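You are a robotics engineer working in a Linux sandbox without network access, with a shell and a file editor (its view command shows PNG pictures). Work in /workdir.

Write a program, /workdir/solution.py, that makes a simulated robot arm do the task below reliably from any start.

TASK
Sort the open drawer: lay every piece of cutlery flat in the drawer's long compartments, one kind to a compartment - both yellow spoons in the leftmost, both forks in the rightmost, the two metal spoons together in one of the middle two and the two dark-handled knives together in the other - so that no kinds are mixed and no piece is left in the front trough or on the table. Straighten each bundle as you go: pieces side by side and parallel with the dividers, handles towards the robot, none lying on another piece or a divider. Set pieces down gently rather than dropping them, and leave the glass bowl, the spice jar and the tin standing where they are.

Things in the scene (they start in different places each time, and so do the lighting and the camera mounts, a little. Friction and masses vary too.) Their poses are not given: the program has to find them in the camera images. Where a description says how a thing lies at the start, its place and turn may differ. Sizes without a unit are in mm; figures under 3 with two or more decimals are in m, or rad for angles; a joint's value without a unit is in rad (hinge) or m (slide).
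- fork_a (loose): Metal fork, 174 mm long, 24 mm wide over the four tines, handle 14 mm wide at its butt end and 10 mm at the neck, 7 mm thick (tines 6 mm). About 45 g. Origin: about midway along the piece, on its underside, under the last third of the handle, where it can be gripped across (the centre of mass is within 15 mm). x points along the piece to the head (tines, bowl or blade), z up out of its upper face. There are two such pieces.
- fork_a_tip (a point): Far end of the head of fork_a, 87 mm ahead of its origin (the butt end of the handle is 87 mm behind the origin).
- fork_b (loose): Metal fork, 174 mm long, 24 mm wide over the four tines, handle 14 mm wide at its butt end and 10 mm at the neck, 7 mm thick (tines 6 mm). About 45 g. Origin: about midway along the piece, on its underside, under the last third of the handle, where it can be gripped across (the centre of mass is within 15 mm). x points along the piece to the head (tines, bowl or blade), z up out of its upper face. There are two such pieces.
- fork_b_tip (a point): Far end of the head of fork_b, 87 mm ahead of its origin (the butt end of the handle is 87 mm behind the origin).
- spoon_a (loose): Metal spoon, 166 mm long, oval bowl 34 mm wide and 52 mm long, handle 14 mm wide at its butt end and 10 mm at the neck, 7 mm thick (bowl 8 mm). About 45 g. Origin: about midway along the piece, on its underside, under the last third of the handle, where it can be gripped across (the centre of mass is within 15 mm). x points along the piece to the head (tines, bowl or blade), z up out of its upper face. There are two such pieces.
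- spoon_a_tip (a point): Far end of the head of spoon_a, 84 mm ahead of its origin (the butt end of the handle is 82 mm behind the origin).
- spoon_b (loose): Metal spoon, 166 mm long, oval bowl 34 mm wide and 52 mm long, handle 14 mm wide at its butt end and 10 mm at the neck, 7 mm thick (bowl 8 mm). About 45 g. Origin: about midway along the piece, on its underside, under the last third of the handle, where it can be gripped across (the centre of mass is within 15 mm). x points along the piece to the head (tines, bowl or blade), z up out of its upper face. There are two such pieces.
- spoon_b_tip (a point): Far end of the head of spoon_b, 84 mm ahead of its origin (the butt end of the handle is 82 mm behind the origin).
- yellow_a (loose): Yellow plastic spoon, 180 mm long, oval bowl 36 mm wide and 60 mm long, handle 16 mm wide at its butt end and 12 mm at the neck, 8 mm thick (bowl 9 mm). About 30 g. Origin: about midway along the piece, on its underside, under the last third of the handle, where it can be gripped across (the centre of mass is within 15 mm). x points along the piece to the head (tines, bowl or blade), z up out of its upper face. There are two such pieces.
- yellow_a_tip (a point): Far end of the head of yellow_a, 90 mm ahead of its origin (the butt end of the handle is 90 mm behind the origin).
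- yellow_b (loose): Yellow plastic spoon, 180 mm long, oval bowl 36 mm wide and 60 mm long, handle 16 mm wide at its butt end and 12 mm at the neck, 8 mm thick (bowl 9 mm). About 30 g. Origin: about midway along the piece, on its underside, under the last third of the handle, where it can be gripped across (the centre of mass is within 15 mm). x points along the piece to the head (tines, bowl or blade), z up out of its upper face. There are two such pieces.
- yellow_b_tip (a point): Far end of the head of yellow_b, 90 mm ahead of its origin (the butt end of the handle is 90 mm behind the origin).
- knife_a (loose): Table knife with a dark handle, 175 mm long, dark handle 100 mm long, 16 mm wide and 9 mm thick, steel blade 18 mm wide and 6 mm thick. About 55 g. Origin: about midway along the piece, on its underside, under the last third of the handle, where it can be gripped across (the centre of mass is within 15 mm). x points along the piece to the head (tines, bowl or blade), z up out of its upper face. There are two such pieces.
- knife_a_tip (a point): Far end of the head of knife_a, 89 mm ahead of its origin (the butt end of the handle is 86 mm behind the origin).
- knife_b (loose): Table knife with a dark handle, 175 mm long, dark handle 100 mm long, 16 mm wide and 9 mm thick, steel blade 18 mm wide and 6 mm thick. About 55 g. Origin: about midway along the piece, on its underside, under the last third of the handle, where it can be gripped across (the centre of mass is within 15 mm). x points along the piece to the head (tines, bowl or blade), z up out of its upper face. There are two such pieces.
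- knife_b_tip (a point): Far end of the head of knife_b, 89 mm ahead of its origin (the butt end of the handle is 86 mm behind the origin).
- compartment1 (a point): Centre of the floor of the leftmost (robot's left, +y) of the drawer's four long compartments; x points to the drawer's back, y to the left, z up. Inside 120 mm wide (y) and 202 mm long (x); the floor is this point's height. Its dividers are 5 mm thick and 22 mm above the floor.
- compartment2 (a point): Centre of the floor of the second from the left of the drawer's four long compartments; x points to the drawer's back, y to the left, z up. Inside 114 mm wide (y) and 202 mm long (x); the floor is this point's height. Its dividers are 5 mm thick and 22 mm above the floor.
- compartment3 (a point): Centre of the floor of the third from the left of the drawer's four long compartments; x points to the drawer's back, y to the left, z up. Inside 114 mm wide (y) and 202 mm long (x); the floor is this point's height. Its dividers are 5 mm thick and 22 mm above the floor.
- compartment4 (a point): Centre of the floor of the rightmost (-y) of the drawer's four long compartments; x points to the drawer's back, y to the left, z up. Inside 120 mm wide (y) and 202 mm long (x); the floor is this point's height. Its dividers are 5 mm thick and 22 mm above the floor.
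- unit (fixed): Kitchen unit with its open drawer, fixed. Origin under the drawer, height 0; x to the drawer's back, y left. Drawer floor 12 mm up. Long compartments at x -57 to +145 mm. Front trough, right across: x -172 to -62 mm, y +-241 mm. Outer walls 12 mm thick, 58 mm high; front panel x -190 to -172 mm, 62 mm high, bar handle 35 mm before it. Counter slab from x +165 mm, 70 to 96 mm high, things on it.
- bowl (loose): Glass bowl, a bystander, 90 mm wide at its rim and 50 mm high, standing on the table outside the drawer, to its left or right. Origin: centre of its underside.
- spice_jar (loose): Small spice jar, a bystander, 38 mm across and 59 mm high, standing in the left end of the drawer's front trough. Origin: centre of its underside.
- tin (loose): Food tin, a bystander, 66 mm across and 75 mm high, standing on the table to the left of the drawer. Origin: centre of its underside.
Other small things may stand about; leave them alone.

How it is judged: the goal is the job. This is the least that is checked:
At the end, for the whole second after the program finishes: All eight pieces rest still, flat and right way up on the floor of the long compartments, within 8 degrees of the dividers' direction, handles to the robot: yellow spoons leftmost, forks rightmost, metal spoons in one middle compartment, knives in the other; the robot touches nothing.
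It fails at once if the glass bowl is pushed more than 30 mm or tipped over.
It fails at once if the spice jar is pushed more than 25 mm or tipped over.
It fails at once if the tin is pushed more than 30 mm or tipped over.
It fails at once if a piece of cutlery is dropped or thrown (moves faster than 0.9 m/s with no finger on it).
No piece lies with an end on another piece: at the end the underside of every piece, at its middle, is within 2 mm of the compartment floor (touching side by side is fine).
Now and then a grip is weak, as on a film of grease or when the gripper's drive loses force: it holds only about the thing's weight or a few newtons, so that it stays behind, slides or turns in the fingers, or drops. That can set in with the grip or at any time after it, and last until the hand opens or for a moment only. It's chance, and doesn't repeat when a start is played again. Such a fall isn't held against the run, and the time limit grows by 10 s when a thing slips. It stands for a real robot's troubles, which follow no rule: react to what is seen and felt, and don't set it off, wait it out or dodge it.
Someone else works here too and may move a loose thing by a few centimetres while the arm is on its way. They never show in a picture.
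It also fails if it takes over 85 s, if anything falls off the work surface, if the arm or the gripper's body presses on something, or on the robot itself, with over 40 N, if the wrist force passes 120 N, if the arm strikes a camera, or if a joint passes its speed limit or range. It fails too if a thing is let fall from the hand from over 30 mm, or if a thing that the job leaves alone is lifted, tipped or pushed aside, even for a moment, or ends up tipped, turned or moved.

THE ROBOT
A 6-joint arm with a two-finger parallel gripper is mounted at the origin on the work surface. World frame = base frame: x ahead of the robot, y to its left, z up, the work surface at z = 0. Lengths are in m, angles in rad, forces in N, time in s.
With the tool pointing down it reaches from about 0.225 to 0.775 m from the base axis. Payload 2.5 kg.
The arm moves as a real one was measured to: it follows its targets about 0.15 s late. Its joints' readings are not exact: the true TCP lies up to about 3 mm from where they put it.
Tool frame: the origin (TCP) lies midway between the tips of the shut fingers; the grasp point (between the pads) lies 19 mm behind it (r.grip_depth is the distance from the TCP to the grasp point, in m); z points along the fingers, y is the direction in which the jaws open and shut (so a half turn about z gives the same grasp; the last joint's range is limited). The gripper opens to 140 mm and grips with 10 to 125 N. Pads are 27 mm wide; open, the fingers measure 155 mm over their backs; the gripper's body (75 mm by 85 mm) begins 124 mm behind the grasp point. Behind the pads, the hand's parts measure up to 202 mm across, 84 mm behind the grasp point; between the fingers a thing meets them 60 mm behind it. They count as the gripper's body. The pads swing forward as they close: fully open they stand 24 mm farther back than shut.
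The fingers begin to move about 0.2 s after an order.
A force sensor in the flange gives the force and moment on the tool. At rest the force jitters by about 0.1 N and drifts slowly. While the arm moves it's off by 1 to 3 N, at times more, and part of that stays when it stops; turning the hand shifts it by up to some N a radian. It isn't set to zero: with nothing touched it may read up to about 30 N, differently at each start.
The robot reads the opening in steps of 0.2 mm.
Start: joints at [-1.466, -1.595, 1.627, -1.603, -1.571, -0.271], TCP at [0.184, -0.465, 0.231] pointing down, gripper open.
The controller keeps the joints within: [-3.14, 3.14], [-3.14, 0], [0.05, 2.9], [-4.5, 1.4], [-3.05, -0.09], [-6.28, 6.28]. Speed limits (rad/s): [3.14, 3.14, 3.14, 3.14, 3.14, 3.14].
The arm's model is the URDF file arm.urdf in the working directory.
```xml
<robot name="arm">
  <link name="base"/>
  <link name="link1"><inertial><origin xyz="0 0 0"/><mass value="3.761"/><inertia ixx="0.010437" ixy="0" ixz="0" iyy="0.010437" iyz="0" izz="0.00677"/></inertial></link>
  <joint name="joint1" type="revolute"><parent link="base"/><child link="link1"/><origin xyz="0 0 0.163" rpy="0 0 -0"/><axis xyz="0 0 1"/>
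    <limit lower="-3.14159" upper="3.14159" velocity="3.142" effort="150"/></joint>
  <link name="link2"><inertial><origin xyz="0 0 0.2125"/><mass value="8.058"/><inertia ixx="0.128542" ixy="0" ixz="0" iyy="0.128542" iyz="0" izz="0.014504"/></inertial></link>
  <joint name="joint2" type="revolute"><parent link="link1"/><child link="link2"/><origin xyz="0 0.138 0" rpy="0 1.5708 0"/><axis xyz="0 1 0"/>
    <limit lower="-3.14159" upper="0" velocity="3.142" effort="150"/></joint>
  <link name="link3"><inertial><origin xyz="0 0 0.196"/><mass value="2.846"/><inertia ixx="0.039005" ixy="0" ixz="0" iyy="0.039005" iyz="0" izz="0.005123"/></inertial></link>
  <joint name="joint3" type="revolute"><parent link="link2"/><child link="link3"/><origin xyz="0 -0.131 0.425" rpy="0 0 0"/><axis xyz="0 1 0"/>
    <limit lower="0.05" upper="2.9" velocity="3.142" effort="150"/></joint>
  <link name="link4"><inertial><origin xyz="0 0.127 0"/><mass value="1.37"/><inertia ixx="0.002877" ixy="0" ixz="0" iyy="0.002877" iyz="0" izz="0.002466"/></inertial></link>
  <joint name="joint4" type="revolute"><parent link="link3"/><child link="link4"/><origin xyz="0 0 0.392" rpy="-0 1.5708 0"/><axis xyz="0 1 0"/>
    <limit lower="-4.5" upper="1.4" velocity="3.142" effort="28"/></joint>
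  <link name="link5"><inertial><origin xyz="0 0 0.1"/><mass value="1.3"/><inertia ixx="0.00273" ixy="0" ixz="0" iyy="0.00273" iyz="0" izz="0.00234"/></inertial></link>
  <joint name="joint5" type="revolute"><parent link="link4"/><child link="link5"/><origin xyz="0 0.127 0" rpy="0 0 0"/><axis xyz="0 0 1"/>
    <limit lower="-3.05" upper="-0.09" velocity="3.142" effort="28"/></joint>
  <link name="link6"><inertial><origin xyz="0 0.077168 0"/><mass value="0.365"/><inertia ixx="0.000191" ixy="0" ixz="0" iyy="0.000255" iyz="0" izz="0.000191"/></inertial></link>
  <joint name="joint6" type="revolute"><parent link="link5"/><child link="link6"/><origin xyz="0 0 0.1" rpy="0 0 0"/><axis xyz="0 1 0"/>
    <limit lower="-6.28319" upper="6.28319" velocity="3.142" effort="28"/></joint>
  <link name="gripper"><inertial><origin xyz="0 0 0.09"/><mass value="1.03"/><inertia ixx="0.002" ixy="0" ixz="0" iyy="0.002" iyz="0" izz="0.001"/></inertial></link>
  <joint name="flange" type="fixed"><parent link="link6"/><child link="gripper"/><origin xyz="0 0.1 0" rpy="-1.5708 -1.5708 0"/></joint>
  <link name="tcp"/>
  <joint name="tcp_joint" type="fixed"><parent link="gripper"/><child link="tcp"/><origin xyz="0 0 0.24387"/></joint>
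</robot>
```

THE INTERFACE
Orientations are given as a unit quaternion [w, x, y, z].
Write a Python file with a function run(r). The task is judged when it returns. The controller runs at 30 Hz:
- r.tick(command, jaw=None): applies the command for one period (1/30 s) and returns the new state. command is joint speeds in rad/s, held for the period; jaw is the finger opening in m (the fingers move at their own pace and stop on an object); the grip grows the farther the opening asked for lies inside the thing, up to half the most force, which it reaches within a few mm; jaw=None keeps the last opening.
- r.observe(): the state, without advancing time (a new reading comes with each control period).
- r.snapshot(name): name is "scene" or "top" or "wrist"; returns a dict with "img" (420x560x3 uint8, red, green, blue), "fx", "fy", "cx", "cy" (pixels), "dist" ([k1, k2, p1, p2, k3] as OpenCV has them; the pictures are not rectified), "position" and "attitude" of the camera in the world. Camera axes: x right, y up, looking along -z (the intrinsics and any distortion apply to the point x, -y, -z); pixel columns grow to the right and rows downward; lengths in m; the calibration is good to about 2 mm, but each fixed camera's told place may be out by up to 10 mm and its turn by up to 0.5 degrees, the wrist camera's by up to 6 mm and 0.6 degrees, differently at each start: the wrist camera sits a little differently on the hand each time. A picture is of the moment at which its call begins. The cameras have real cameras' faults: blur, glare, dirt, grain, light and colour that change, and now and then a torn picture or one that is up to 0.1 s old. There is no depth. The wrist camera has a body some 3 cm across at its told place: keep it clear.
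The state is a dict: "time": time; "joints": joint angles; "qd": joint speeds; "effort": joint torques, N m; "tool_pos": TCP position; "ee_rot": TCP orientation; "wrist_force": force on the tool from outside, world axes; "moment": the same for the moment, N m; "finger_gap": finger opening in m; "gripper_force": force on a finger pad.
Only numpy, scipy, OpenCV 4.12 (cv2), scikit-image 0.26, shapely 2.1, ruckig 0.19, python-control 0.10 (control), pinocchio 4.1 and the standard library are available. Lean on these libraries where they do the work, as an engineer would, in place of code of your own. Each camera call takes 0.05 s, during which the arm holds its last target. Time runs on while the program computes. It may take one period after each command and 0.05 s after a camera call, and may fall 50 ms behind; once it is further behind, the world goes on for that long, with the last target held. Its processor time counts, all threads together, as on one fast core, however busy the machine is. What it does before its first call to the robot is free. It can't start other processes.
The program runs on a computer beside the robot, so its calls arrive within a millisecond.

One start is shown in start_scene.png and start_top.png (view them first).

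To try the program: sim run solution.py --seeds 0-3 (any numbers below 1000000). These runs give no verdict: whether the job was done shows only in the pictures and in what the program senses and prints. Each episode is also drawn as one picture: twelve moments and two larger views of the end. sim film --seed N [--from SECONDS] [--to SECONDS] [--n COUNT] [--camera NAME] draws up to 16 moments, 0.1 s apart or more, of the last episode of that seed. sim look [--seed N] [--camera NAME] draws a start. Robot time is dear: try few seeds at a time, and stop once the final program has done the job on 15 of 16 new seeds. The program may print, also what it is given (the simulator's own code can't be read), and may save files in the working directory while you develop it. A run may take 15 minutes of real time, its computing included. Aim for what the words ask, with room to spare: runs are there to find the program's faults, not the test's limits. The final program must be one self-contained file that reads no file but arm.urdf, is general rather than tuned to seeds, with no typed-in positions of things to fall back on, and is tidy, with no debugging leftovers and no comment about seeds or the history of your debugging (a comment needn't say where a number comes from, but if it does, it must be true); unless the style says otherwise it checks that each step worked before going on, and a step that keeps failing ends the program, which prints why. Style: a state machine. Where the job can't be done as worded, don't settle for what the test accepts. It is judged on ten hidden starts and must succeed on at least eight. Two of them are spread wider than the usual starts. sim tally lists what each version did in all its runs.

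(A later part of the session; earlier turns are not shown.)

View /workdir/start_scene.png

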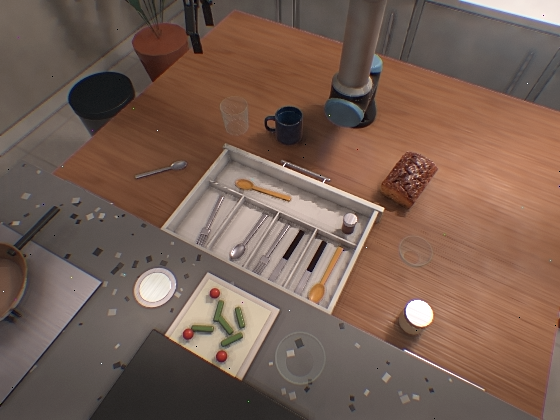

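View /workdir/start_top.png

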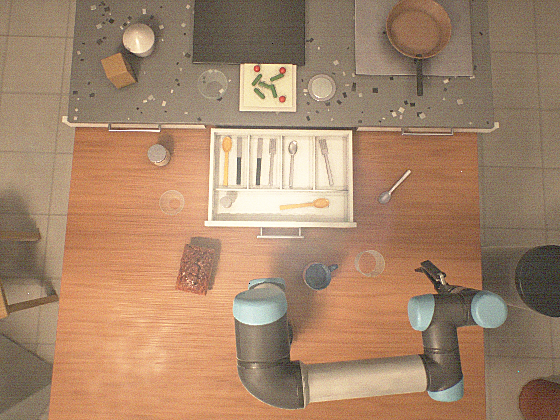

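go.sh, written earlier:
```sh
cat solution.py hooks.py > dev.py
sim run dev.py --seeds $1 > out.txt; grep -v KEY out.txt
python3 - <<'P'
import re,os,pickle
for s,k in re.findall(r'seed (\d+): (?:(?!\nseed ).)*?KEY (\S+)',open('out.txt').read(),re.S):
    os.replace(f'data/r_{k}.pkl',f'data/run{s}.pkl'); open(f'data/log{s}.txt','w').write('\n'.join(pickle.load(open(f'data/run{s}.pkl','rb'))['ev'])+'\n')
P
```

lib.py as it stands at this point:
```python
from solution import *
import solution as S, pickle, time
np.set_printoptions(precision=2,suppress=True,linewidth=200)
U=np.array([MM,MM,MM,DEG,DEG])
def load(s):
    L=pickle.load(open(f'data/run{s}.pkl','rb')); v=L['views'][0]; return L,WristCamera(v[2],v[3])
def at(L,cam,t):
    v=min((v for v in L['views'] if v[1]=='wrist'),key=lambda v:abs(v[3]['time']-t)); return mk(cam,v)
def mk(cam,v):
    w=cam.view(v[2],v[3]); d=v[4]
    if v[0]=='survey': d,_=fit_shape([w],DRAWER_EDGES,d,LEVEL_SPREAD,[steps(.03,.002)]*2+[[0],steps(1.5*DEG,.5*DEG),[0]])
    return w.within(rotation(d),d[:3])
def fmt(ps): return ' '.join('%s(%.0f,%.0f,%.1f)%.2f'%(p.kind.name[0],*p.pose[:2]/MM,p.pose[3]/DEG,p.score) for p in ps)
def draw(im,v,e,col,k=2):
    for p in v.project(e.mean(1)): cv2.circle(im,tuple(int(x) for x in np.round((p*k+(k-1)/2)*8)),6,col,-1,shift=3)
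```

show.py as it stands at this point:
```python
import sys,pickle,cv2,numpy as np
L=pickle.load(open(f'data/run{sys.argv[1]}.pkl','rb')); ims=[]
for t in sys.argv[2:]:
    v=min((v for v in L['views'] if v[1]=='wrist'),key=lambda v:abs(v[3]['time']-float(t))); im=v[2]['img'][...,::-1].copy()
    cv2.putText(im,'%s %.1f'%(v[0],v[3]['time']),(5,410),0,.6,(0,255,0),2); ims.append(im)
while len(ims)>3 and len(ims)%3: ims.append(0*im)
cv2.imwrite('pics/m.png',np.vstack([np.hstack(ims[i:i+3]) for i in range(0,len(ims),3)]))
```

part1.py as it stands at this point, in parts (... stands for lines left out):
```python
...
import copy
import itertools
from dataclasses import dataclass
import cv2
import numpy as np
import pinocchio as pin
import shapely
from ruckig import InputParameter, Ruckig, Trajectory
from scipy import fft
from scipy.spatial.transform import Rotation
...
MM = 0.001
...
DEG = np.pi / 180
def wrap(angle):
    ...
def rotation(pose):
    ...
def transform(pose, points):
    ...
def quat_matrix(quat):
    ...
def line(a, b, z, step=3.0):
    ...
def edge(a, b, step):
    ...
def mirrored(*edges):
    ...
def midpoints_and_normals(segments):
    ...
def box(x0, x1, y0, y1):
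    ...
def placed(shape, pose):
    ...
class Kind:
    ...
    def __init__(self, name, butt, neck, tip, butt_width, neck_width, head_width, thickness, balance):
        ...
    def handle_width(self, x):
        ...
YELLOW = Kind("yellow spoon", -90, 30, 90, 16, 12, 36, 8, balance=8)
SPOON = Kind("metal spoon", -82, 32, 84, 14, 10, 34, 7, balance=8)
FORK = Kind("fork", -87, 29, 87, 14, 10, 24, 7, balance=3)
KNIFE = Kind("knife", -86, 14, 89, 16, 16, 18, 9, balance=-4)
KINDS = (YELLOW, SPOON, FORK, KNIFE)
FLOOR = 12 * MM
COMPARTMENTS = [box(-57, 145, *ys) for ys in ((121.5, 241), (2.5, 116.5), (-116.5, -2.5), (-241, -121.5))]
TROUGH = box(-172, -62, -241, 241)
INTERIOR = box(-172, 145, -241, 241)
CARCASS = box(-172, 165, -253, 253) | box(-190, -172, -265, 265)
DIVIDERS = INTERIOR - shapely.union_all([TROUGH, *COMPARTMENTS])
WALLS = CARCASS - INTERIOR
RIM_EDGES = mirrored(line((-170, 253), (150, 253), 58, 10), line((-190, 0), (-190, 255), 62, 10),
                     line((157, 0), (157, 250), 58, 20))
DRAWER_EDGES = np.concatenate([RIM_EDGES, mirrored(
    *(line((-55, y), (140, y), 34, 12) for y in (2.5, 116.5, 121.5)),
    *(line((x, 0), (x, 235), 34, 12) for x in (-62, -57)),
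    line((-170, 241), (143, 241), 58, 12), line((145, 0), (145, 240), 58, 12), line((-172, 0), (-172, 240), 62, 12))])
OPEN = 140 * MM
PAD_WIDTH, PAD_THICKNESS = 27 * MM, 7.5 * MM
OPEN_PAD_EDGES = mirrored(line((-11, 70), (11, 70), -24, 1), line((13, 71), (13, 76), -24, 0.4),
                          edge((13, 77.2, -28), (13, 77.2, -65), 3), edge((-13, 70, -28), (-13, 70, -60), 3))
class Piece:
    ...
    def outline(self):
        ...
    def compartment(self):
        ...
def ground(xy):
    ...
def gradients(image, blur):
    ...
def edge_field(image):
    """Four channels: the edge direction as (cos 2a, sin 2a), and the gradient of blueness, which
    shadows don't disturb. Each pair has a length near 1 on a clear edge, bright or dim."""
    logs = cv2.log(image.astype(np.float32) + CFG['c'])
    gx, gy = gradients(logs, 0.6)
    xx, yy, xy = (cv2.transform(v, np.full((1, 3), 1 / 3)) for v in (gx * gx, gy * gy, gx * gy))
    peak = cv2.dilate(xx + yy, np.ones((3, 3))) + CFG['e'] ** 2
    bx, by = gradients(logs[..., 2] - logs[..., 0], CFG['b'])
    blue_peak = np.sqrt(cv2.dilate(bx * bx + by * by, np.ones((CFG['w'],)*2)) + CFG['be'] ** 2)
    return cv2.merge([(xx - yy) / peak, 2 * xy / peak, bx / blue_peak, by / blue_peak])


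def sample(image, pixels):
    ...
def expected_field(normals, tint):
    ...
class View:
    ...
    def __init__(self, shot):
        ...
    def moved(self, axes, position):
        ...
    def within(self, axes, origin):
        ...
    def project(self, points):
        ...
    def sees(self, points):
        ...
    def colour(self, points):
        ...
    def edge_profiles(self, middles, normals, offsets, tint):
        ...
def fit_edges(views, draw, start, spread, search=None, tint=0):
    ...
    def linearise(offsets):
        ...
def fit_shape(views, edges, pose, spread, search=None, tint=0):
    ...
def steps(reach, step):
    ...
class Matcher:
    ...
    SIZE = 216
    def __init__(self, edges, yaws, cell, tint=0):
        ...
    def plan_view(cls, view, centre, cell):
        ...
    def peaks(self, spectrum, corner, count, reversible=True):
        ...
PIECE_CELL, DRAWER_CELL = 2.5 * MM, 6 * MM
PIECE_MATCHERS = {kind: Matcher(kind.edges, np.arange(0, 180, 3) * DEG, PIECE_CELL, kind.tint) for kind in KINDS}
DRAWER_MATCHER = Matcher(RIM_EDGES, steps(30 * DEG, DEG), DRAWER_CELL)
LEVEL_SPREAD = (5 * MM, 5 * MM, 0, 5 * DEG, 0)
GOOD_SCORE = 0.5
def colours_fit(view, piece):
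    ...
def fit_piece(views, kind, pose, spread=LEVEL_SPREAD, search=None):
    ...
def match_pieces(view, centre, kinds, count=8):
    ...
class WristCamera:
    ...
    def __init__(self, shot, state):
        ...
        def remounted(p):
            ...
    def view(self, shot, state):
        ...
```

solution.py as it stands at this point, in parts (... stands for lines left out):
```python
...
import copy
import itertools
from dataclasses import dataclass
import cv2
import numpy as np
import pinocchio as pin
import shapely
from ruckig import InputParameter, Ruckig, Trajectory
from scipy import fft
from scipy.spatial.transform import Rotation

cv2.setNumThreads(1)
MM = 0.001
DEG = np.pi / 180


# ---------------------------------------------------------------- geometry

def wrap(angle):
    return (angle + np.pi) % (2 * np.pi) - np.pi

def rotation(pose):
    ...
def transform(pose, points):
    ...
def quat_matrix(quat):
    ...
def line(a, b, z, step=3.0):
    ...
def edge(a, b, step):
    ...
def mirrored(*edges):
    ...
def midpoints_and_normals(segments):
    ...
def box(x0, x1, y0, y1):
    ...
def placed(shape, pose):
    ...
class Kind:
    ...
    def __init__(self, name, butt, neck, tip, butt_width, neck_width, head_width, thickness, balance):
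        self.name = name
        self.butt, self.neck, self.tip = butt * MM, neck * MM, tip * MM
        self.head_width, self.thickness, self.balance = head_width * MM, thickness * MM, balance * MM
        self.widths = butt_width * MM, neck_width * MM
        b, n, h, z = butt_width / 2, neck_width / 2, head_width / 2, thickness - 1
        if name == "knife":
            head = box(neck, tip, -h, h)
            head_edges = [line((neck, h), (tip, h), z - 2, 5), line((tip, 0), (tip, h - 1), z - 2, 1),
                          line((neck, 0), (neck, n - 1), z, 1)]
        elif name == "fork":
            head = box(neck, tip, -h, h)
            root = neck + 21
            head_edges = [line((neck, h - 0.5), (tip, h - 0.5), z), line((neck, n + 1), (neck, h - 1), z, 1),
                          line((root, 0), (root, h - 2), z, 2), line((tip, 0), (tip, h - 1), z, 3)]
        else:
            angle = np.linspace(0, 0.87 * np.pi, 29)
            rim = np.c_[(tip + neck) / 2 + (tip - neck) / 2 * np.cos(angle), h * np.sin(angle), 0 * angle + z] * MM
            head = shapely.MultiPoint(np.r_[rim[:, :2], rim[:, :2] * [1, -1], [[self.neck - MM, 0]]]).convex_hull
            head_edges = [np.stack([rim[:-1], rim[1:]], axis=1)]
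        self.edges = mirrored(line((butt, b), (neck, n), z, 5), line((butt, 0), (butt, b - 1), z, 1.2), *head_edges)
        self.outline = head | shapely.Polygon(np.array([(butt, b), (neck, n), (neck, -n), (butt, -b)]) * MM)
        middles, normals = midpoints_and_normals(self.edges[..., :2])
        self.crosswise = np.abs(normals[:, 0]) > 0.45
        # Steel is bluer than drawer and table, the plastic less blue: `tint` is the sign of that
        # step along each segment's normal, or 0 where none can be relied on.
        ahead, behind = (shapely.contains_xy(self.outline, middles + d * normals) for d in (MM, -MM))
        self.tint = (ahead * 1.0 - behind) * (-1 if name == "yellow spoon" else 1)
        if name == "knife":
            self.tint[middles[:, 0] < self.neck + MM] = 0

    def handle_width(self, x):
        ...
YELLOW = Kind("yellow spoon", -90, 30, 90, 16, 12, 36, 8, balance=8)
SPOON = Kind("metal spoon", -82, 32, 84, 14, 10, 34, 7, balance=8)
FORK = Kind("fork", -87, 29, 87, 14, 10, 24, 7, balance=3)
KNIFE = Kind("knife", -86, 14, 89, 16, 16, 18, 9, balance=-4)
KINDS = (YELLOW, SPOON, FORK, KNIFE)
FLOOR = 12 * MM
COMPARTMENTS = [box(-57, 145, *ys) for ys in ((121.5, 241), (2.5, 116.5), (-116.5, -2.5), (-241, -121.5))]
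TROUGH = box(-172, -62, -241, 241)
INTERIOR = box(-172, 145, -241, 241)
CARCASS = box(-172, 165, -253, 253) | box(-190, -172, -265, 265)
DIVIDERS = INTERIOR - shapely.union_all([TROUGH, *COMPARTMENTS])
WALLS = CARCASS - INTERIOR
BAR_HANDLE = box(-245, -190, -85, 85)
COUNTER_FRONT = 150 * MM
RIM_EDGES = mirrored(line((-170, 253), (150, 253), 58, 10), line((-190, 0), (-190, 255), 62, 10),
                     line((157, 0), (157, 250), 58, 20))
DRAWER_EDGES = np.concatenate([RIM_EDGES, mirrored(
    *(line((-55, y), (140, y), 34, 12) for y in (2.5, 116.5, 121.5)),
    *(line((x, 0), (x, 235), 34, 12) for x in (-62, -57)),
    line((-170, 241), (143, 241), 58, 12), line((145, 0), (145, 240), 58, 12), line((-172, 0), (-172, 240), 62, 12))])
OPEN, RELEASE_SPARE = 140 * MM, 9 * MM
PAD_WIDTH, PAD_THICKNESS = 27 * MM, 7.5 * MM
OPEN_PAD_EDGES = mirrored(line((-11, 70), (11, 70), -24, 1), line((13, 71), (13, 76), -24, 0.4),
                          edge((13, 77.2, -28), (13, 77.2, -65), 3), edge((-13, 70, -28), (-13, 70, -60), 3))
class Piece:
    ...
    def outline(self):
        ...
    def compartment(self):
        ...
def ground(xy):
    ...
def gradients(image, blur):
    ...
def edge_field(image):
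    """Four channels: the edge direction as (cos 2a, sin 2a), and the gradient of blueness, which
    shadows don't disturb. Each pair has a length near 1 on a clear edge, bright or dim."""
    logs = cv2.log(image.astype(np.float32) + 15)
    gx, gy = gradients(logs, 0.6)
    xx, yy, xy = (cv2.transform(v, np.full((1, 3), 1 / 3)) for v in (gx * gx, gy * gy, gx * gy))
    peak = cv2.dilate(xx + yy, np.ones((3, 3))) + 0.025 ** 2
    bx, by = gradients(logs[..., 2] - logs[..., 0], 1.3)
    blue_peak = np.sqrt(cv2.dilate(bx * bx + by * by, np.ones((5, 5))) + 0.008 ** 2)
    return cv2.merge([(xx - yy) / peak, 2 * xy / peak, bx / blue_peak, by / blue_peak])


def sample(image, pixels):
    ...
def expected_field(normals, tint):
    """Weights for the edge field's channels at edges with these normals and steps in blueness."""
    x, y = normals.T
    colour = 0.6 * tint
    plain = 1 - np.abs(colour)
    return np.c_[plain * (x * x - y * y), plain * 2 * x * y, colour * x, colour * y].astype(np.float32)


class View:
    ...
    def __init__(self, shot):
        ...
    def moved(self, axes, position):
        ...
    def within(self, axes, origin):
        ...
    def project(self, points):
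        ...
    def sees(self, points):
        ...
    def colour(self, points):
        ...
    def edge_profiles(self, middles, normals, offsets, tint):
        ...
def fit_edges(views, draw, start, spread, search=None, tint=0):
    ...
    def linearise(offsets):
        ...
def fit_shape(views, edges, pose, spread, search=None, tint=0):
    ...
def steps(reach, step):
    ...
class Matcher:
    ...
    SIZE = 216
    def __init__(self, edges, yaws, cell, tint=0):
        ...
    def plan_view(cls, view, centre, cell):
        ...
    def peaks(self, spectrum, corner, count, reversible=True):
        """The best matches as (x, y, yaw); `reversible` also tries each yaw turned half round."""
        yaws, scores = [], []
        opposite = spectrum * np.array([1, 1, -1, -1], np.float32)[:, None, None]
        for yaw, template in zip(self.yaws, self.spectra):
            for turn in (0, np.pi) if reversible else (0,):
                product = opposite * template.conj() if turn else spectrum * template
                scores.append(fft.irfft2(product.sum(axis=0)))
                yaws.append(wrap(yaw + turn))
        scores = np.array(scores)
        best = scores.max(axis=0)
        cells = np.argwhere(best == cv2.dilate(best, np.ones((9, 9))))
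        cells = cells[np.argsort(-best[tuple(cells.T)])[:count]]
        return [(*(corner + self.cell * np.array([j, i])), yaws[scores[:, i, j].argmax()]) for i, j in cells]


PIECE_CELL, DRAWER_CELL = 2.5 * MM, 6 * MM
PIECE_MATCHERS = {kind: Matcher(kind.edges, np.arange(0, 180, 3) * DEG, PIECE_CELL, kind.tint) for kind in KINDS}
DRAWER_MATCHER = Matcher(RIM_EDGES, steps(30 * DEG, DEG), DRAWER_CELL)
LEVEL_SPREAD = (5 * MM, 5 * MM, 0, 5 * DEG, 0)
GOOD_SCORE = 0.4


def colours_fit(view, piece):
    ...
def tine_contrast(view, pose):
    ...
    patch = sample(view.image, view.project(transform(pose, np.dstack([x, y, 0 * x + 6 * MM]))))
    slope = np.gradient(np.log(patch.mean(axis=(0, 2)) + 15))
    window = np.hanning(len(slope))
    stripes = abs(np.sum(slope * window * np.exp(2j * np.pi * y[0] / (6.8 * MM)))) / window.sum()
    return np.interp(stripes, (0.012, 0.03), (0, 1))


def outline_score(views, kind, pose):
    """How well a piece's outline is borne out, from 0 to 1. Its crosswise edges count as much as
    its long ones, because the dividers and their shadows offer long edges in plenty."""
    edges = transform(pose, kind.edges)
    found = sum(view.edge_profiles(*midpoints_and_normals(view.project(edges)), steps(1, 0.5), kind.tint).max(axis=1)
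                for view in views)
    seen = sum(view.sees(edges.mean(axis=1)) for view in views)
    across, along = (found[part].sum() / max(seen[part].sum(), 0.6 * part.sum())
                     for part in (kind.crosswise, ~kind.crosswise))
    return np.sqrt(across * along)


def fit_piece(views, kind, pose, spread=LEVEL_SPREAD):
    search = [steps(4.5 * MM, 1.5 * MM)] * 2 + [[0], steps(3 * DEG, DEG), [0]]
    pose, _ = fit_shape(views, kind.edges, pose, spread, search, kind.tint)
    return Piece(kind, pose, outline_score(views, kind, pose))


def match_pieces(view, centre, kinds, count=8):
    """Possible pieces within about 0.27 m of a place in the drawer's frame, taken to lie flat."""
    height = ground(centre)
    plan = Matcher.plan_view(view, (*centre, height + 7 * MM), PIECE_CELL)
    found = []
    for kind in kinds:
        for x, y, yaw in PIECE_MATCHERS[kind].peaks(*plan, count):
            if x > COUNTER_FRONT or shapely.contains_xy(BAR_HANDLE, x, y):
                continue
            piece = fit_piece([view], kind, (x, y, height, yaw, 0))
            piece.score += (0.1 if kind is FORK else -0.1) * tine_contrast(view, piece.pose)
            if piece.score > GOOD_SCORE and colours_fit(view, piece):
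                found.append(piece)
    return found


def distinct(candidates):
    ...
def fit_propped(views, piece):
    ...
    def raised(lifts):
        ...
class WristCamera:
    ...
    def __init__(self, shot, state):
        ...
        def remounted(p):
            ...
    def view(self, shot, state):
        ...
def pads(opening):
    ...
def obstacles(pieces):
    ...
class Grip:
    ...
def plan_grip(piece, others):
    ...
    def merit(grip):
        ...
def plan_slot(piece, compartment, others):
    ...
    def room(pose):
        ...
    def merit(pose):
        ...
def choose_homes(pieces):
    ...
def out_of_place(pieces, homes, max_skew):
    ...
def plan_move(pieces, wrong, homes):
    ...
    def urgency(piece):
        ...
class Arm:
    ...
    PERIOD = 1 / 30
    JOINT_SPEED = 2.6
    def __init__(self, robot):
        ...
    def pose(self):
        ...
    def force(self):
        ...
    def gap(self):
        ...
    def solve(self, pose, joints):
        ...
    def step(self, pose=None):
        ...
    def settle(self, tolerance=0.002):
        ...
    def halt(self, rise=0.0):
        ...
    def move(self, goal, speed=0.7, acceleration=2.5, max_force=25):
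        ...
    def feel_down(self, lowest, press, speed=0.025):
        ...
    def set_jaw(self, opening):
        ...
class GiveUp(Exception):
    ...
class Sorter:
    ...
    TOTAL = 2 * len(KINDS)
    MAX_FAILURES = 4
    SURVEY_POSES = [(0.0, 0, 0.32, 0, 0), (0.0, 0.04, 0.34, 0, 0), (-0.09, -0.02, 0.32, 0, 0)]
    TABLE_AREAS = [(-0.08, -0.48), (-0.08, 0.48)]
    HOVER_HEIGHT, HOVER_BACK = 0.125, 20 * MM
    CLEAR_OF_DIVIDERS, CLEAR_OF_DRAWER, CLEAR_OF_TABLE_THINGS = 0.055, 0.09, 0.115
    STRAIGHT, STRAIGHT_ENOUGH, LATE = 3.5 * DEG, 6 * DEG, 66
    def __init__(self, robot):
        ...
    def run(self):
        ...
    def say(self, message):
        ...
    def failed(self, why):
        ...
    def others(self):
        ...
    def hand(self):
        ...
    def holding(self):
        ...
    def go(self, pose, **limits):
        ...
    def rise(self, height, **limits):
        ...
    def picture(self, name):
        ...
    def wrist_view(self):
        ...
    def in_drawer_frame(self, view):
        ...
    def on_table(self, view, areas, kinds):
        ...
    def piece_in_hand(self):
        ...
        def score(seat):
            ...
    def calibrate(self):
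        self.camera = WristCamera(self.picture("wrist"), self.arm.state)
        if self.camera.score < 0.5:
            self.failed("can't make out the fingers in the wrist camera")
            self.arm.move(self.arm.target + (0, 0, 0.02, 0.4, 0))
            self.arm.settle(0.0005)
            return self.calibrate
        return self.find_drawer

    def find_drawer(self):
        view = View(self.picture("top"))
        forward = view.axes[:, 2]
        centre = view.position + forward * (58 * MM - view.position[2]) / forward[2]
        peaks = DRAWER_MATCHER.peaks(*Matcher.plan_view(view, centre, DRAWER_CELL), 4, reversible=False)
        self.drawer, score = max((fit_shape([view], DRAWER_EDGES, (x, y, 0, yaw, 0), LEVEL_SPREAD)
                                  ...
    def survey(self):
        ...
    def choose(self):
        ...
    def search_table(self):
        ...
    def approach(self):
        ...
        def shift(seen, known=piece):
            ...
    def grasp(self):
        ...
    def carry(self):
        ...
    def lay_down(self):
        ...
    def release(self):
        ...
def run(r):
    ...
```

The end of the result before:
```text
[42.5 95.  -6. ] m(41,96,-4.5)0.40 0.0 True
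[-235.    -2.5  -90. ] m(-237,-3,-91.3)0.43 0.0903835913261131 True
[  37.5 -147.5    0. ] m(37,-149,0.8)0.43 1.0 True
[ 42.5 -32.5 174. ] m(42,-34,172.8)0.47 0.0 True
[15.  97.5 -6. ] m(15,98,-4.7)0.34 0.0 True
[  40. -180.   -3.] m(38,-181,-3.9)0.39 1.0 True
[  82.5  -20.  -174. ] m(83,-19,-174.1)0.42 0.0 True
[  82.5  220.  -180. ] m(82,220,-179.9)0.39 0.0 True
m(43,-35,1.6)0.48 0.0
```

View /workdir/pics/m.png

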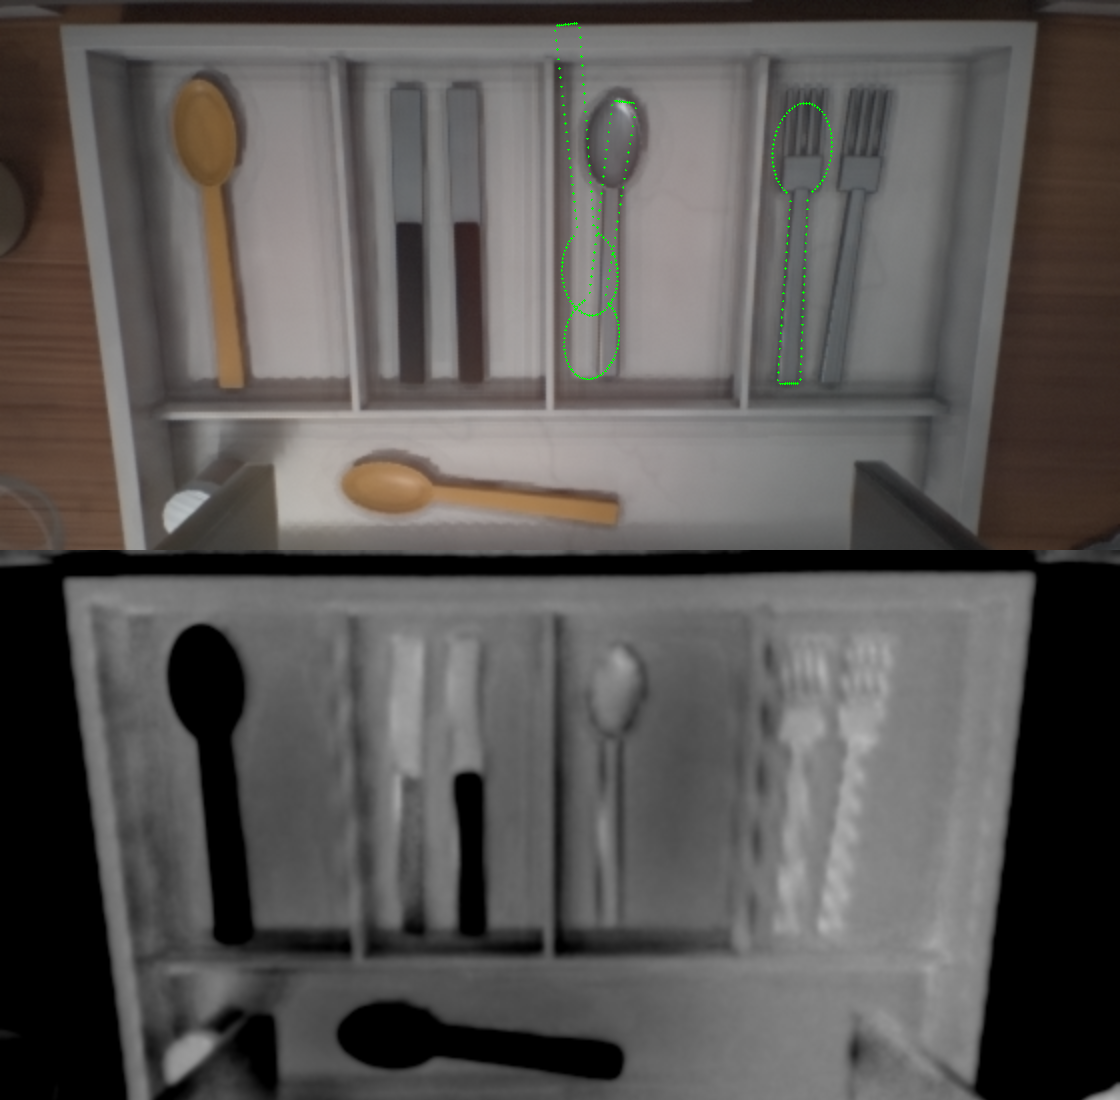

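```bash
cd /workdir; cp hooks.py hooks0.py; cat >> hooks.py <<'E'
def _choose(self):
    _cur[0]='approach'; self.arm.jaw=.06
    for y in(.08,-.11): self.go((.025,y,.125,0,0)); self.wrist_view()
_choose.__name__='choose'; Sorter.choose=_choose
_w(Sorter,'find_drawer',lambda s,o:setattr(s,'expected',9)); Sorter.SURVEY_POSES.pop()
E
bash go.sh 20-33 | grep -c ran; mv hooks0.py hooks.py; for s in $(seq 20 33); do sed -n 4p data/log$s.txt; done
python3 -c "
import pickle,cv2,numpy as np
ims=[[v for v in pickle.load(open(f'data/run{s}.pkl','rb'))['views'] if v[0]=='survey'][0][2]['img'][:300,:,::-1] for s in [*range(20,34),1]]
cv2.imwrite('pics/m.png',np.vstack([np.hstack(ims[i:i+3]) for i in range(0,15,3)]))"
```

View /workdir/pics/m.png

```text
14
      y(46,201,-0.5)0.84 f(43,156,-1.7)0.72 m(41,80,1.9)0.68 k(45,37,-1.4)0.75 k(46,-40,-2.9)0.75 y(-112,-115,89.1)0.79 f(42,-188,17.5)0.68
      y(47,202,1.8)0.82 f(43,158,-2.1)0.70 m(48,80,1.3)0.62 k(40,36,0.3)0.79 k(40,-39,-1.1)0.76 y(-118,-96,85.1)0.83 f(44,-167,-14.0)0.66
      y(39,201,-1.9)0.82 k(41,152,0.2)0.73 m(42,80,2.1)0.64 f(45,36,-1.2)0.65 y(-124,-33,-90.9)0.84 k(42,-40,1.9)0.74 f(43,-166,12.8)0.64
      m(43,214,170.9)0.41 y(45,201,0.0)0.84 f(38,157,1.9)0.60 m(39,83,-0.2)0.55 k(47,33,-0.8)0.74 k(42,-34,1.9)0.76 y(-117,-51,-97.5)0.85 f(45,-170,-9.6)0.56
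      m(83,227,-175.8)0.40 y(45,202,0.8)0.74 m(82,96,-180.4)0.42 k(47,78,-1.6)0.73 k(39,38,-2.0)0.64 y(-117,-50,93.0)0.83
      y(39,199,3.4)0.81 f(43,153,-0.1)0.63 m(42,85,0.4)0.59 k(42,37,-2.7)0.75 k(43,-34,-1.0)0.78 y(-119,-56,96.0)0.82 f(38,-186,10.7)0.61
      y(45,199,-0.4)0.84 f(41,158,2.8)0.63 k(48,82,2.5)0.72 k(48,33,-1.6)0.71 m(44,-35,-0.5)0.56 y(-116,-84,88.5)0.85 f(47,-176,-12.1)0.64
      y(41,205,-0.9)0.82 k(44,158,2.4)0.71 k(46,86,-0.2)0.71 f(47,37,-0.2)0.60 m(44,-38,-0.6)0.57 y(-117,-72,104.0)0.82 f(46,-179,18.1)0.63
      y(44,204,2.9)0.81 k(39,154,-1.1)0.64 m(46,79,0.3)0.55 y(-113,48,100.3)0.78 f(39,39,1.9)0.60 k(13,-112,-179.8)0.41 f(37,-182,16.6)0.59
      y(38,199,1.4)0.79 k(47,153,0.8)0.77 m(48,85,-2.5)0.62 f(45,40,-0.5)0.61 k(44,-51,-5.7)0.70 y(-120,-83,92.7)0.86 f(39,-189,-4.6)0.65
      y(42,203,2.0)0.83 k(40,156,2.6)0.72 m(48,82,2.6)0.61 f(42,33,2.8)0.63 k(44,-34,2.0)0.77 y(-107,-127,-91.5)0.82 f(46,-169,-14.5)0.65
      y(49,200,3.8)0.82 f(48,156,0.1)0.61 k(45,80,2.3)0.74 k(45,41,-2.1)0.74 y(-118,-7,-85.9)0.80 m(41,-38,-2.8)0.61 f(48,-194,-159.9)0.64
      y(47,200,1.2)0.78 f(44,158,-0.2)0.69 m(45,86,0.1)0.60 k(46,40,-2.0)0.74 k(42,-39,-1.4)0.67 y(-120,-71,92.9)0.84 f(46,-167,7.8)0.52
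      y(41,201,-2.0)0.84 f(42,151,-0.4)0.56 m(40,82,3.9)0.41 k(47,36,-0.7)0.68 y(-119,15,97.1)0.83 k(46,-40,-0.8)0.68
```

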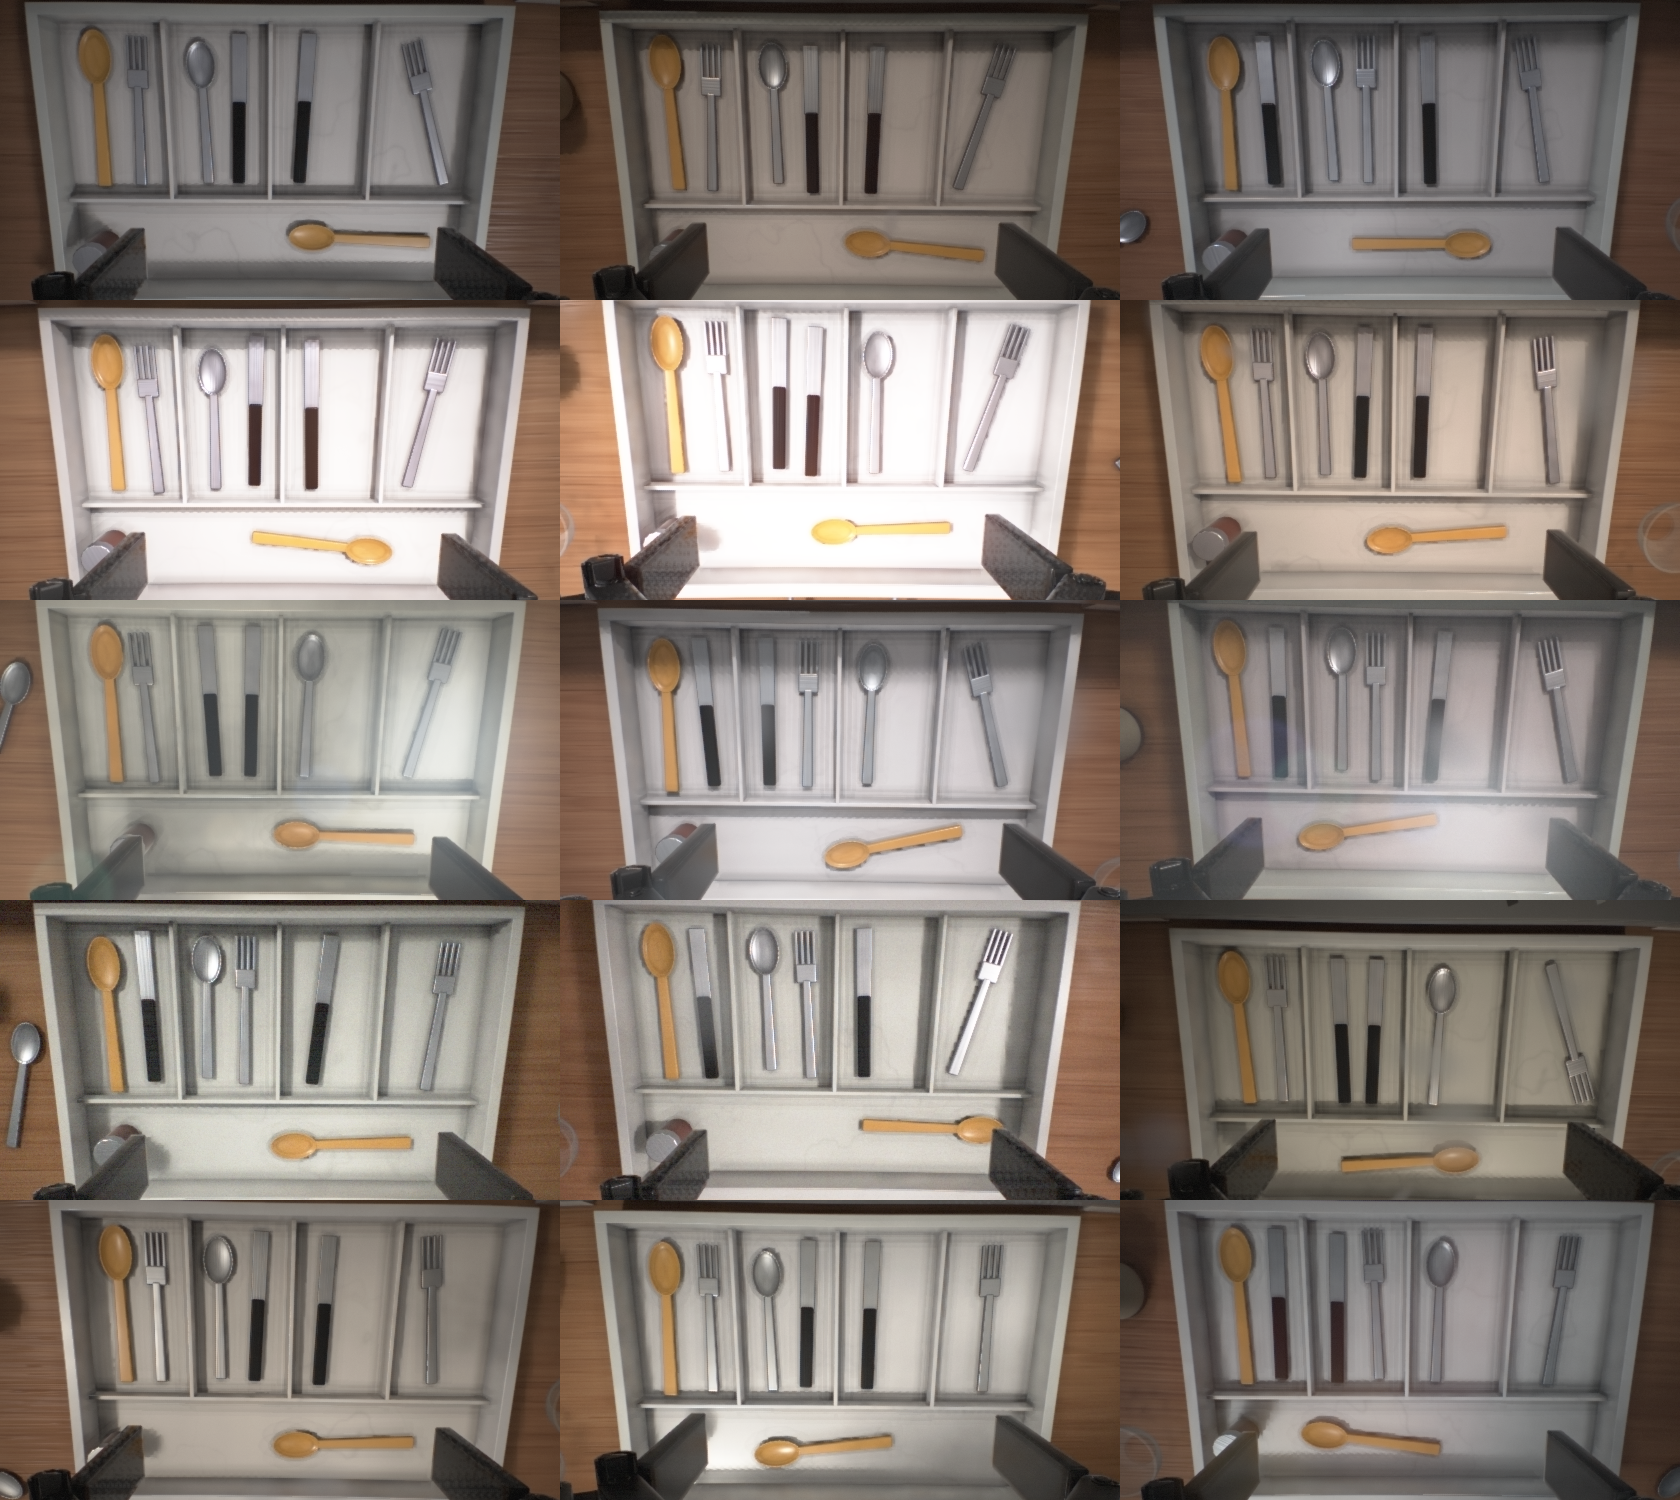

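```bash
cd /workdir; python3 - <<'E'
s=open('solution.py').read()
def rep(a,b):
    global s
    assert a in s,a
    s=s.replace(a,b)
rep("MM = 0.001\n","MM = 0.001\nCFG=dict(e=.02,k=.3,ks=.25,p=2,f=.03,o=1,bl=.6)\n")
rep("+ 0.025 ** 2","+ CFG['e'] ** 2"); rep("gradients(logs, 0.6)","gradients(logs, CFG['bl'])")
rep("    colour = 0.6 * tint\n    plain = 1 - np.abs(colour)\n","    plain = 1 - np.abs(tint)\n"); rep("colour * x, colour * y","tint * x, tint * y")
rep('(-1 if name == "yellow spoon" else 1)','(-0.5 if name == "yellow spoon" else 0.3)')
rep("head_edges = [np.stack([rim[:-1], rim[1:]], axis=1)]","head_edges = np.split(np.stack([rim[:-1], rim[1:]], axis=1), [3, 6, 10, 22])")
rep("        self.edges = mirrored(line((butt, b), (neck, n), z, 5), line((butt, 0), (butt, b - 1), z, 1.2), *head_edges)\n",
"""        parts = [line((butt, b), (neck, n), z, 5), line((butt, 0), (butt, b - 1), z, 1.2), *head_edges]
        self.edges = mirrored(*parts)
        self.part = np.repeat(np.arange(2 * len(parts)), 2 * [len(part) for part in parts])
""")
rep("        self.crosswise = np.abs(normals[:, 0]) > 0.45\n","")
a=s.index('def outline_score'); b=s.index('def fit_piece(')
s=s[:a]+'''def outline_score(views, kind, pose):
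    """How well a piece's outline is borne out, from 0 to 1. It is a geometric mean over the parts
    of the outline, because the dividers and their shadows offer long straight edges in plenty."""
    edges = transform(pose, kind.edges)
    found = seen = 0
    for view in views:
        profiles = view.edge_profiles(*midpoints_and_normals(view.project(edges)), steps(CFG['o'], 0.5), kind.tint*CFG['ks']/.3)
        found = found + np.bincount(kind.part, profiles.max(axis=1) ** CFG['p'])
        seen = seen + np.bincount(kind.part, view.sees(edges.mean(axis=1)))
    in_sight = seen > 0.3 * np.bincount(kind.part)
    if in_sight.mean() < 0.5:
        return 0.0
    return np.exp(np.log(found[in_sight] / seen[in_sight] + CFG['f']).mean() / CFG['p'])


'''+s[b:]
a=s.index('        scores = np.array(scores)\n'); b=s.index('PIECE_CELL, DRAWER_CELL')
s=s[:a]+'''        sectors = np.round(np.array(yaws) / (np.pi / 2)) % 4
        matches = []
        for sector in set(sectors):
            members = np.flatnonzero(sectors == sector)
            stack = np.array([scores[k] for k in members])
            best = stack.max(axis=0)
            cells = np.argwhere(best == cv2.dilate(best, np.ones((9, 9))))
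            for i, j in cells[np.argsort(-best[tuple(cells.T)])[:count]]:
                x, y = corner + self.cell * np.array([j, i])
                matches.append((best[i, j], x, y, yaws[members[stack[:, i, j].argmax()]]))
        return [match[1:] for match in sorted(matches, reverse=True)[:count]]


'''+s[b:]
rep('''        for x, y, yaw in PIECE_MATCHERS[kind].peaks(*plan, count):
            if x > COUNTER_FRONT or shapely.contains_xy(BAR_HANDLE, x, y):
                continue
            piece = fit_piece([view], kind, (x, y, height, yaw, 0))
''','''        poses = [(x, y, height, yaw, 0) for x, y, yaw in PIECE_MATCHERS[kind].peaks(*plan, 50)
                 if x < COUNTER_FRONT and not shapely.contains_xy(BAR_HANDLE, x, y)]
        poses.sort(key=lambda pose: -outline_score([view], kind, pose))
        for pose in poses[:count]:
            piece = fit_piece([view], kind, pose)
''')
open('solution.py','w').write(s)
E
cat > ev.py <<'E'
from lib import *
import re,sys
from multiprocessing import Pool
GT={}
for s in range(20,34):
    l=open(f'data/log{s}.txt').read().split('\n')[3]
    GT[s]=[(k,float(x),float(y),float(a)) for k,x,y,a,sc in re.findall(r'(\w)\((\S+?),(\S+?),(\S+?)\)(\S+)',l) if float(sc)>.5]
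GT[24]+=[('f',44,153,0),('m',42,-38,0),('f',44,-170,-12)]; GT[28]+=[('k',44,-36,0)]; GT[33]+=[('m',42,83,1),('f',45,-180,4)]
GT[1]=[('y',45,197,1),('k',47,153,-1),('k',42,84,-1),('y',-119,44,83),('f',48,39,2),('m',41,-36,0),('f',41,-181,-4)]
C0=dict(S.CFG) if hasattr(S,'CFG') else None
def one(a):
    s,c=a; S.GOOD_SCORE=0
    if C0: S.CFG.update(C0); S.CFG.update(c)
    L,cam=load(s); out=[]
    for v in L['views']:
        if v[1]!='wrist' or v[0] not in('survey','approach'): continue
        g=GT[s]
        if s==1 and v[3]['time']>4:
            if v[3]['time']<18 or v[3]['time']>40 or v[0]!='survey': continue
            g=[g[0],('k',42,50,1),g[2],g[3],('f',42,-149,0),g[5],g[6]]
        w=mk(cam,v); ps=match_pieces(w,(0,0),KINDS)
        near=lambda p,t,k=1:p.kind.name[0]==t[0] and abs(p.pose[0]/MM-t[1])<9*k and abs(p.pose[1]/MM-t[2])<9*k and abs(wrap(p.pose[3]-t[3]*DEG))<6*DEG
        K={k.name[0]:k for k in KINDS}; O=[Piece(K[t[0]],np.array([t[1]*MM,t[2]*MM,0,t[3]*DEG,0])).outline for t in g]
        ov=lambda p,o:(p.outline&o).area>.45*p.outline.area
        for t,o in zip(g,O):
            if v[0]=='approach' and (t[1]<0 or abs(t[2]*MM-w.position[1])>.1): continue
            b=max([p for p in ps if near(p,t)],key=lambda p:p.score,default=None); sc=b.score if b else 0
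            out.append(('T',t[0],sc,s,v[0][0],t))
            r=max([p for p in ps if ov(p,o) and not near(p,t)],key=lambda p:p.score,default=None)
            if r: out.append(('R',t[0],sc-r.score,s,v[0][0],fmt([r])))
            if b: out.append(('P',t[0],(s,t),b.pose/U))
        for p in ps:
            if not any(ov(p,o) for o in O): out.append(('F',p.kind.name[0],-p.score,s,v[0][0],fmt([p])))
    return out
if __name__=='__main__':
  cs=eval(sys.argv[1])
  with Pool(4) as P:
    for c in cs:
        o=sum(P.map(one,[(s,c) for s in GT]),[]); print(c)
        for k in 'ykfm':
            g=lambda T:sorted([x for x in o if x[0]==T and x[1]==k],key=lambda x:x[2])
            D={}
            for x in g('P'): D.setdefault(x[2],[]).append(x[3])
            d=np.concatenate([np.array(v)-np.median(v,0) for v in D.values()])[:,[1,3]]
            print('  ',k,*[(T+str(np.array([x[2] for x in g(T)[:12:3]]))) for T in 'TFR'],'dev',d.std(0),abs(d).max(0))
            if len(cs)==1:
                for T in 'TFR': print('        ',T,[(float(round(x[2],2)),*x[3:]) for x in g(T)[:3]])
E
OPENBLAS_NUM_THREADS=1 python3 ev.py "[{}]";  OPENBLAS_NUM_THREADS=1 python3 ev.py "[dict(ks=0),dict(e=.012),dict(e=.03),dict(f=.01),dict(o=1.5),dict(bl=.9)]" | grep -v '^   [yk]'
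```

```text
{}
   y T[0.   0.75 0.77 0.78] F[-0.59 -0.55 -0.45 -0.43] R[-0.4   0.29  0.32  0.36] dev [0.16 0.18] [0.56 0.81]
         T [(0.0, 1, 's', ('y', 45, 197, 1)), (0.0, 1, 's', ('y', 45, 197, 1)), (0.74, 24, 's', ('y', 45.0, 202.0, 0.8))]
         F [(-0.59, 1, 's', 'y(-225,162,94.1)0.59'), (-0.57, 1, 's', 'y(-225,162,94.1)0.57'), (-0.56, 29, 's', 'y(-225,-163,-93.9)0.56')]
         R [(-0.4, 1, 's', 'y(31,195,-174.3)0.40'), (-0.4, 1, 's', 'y(31,195,-174.3)0.40'), (0.24, 31, 's', 'y(-120,-6,92.3)0.55')]
   k T[0.   0.67 0.69 0.71] F[-0.78 -0.75 -0.71 -0.7 ] R[-0.38  0.05  0.15  0.16] dev [0.84 0.26] [3.36 1.1 ]
         T [(0.0, 28, 's', ('k', 44, -36, 0)), (0.0, 28, 's', ('k', 44, -36, 0)), (0.67, 24, 's', ('k', 39.0, 38.0, -2.0))]
         F [(-0.78, 21, 'a', 'k(142,38,-179.4)0.78'), (-0.75, 23, 'a', 'k(146,-31,-178.0)0.75'), (-0.75, 23, 'a', 'k(148,-34,-178.6)0.75')]
         R [(-0.38, 28, 's', 'f(41,-35,176.9)0.38'), (0.01, 24, 'a', 'k(-34,40,177.9)0.67'), (0.02, 21, 'a', 'k(144,-41,-181.2)0.82')]
   f T[0.   0.53 0.56 0.59] F[-0.53 -0.5  -0.46 -0.46] R[0.12 0.13 0.17 0.17] dev [0.96 0.55] [3.77 2.37]
         T [(0.0, 24, 'a', ('f', 44, 153, 0)), (0.49, 24, 's', ('f', 44, 153, 0)), (0.53, 28, 'a', ('f', 39.0, 39.0, 1.9))]
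         F [(-0.53, 31, 'a', 'f(116,43,-0.5)0.53'), (-0.53, 22, 's', 'f(-30,-45,-176.2)0.53'), (-0.52, 25, 'a', 'f(56,130,-178.0)0.52')]
         R [(0.12, 33, 's', 'f(43,150,-181.4)0.48'), (0.12, 21, 's', 'm(13,-158,161.1)0.49'), (0.12, 30, 's', 'f(28,-165,-14.5)0.52')]
   m T[0.   0.5  0.52 0.54] F[-0.52 -0.51 -0.5  -0.49] R[-0.53  0.09  0.11  0.12] dev [0.85 0.56] [2.64 2.07]
         T [(0.0, 28, 'a', ('m', 46.0, 79.0, 0.3)), (0.0, 1, 's', ('m', 41, -36, 0)), (0.0, 1, 's', ('m', 41, -36, 0))]
         F [(-0.52, 1, 's', 'm(16,97,-4.3)0.52'), (-0.51, 1, 's', 'm(16,97,-4.4)0.51'), (-0.51, 22, 'a', 'm(62,120,171.9)0.51')]
         R [(-0.53, 1, 's', 'm(41,-36,172.8)0.53'), (-0.48, 1, 's', 'f(45,-36,-0.3)0.48'), (0.08, 27, 's', 'f(47,-38,-0.1)0.49')]
{'ks': 0}
   f T[0.   0.55 0.6  0.6 ] F[-0.61 -0.54 -0.53 -0.51] R[0.06 0.13 0.16 0.17] dev [0.96 0.55] [3.77 2.37]
   m T[0.   0.5  0.57 0.59] F[-0.6  -0.55 -0.54 -0.52] R[-0.55  0.06  0.09  0.11] dev [0.85 0.56] [2.64 2.07]
{'e': 0.012}
   f T[0.   0.56 0.57 0.6 ] F[-0.58 -0.51 -0.49 -0.49] R[0.12 0.14 0.17 0.2 ] dev [0.96 0.56] [3.78 2.43]
   m T[0.   0.53 0.54 0.55] F[-0.56 -0.53 -0.52 -0.51] R[-0.54  0.04  0.09  0.12] dev [0.93 0.92] [2.45 2.97]
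{'e': 0.03}
   f T[0.   0.51 0.55 0.57] F[-0.51 -0.49 -0.47 -0.45] R[0.09 0.14 0.15 0.16] dev [1.01 0.57] [3.74 2.29]
   m T[0.   0.47 0.5  0.5 ] F[-0.5  -0.49 -0.47 -0.47] R[-0.51  0.09  0.11  0.13] dev [0.79 0.49] [2.32 1.99]
{'f': 0.01}
   f T[0.   0.49 0.53 0.56] F[-0.5  -0.44 -0.42 -0.41] R[0.12 0.17 0.2  0.21] dev [0.96 0.55] [3.77 2.37]
   m T[0.   0.47 0.49 0.52] F[-0.48 -0.47 -0.47 -0.46] R[-0.5   0.08  0.13  0.14] dev [0.85 0.56] [2.64 2.07]
{'o': 1.5}
   f T[0.   0.55 0.58 0.6 ] F[-0.57 -0.51 -0.48 -0.48] R[0.11 0.16 0.17 0.18] dev [0.96 0.55] [3.77 2.37]
   m T[0.   0.52 0.53 0.55] F[-0.53 -0.53 -0.52 -0.51] R[-0.55  0.09  0.11  0.12] dev [0.85 0.56] [2.64 2.07]
{'bl': 0.9}
   f T[0.   0.52 0.55 0.56] F[-0.55 -0.52 -0.5  -0.48] R[0.08 0.12 0.16 0.17] dev [1.13 0.67] [3.95 2.38]
   m T[0.   0.47 0.51 0.53] F[-0.51 -0.5  -0.49 -0.49] R[-0.53  0.09  0.1   0.11] dev [0.98 0.68] [2.5  2.23]
```

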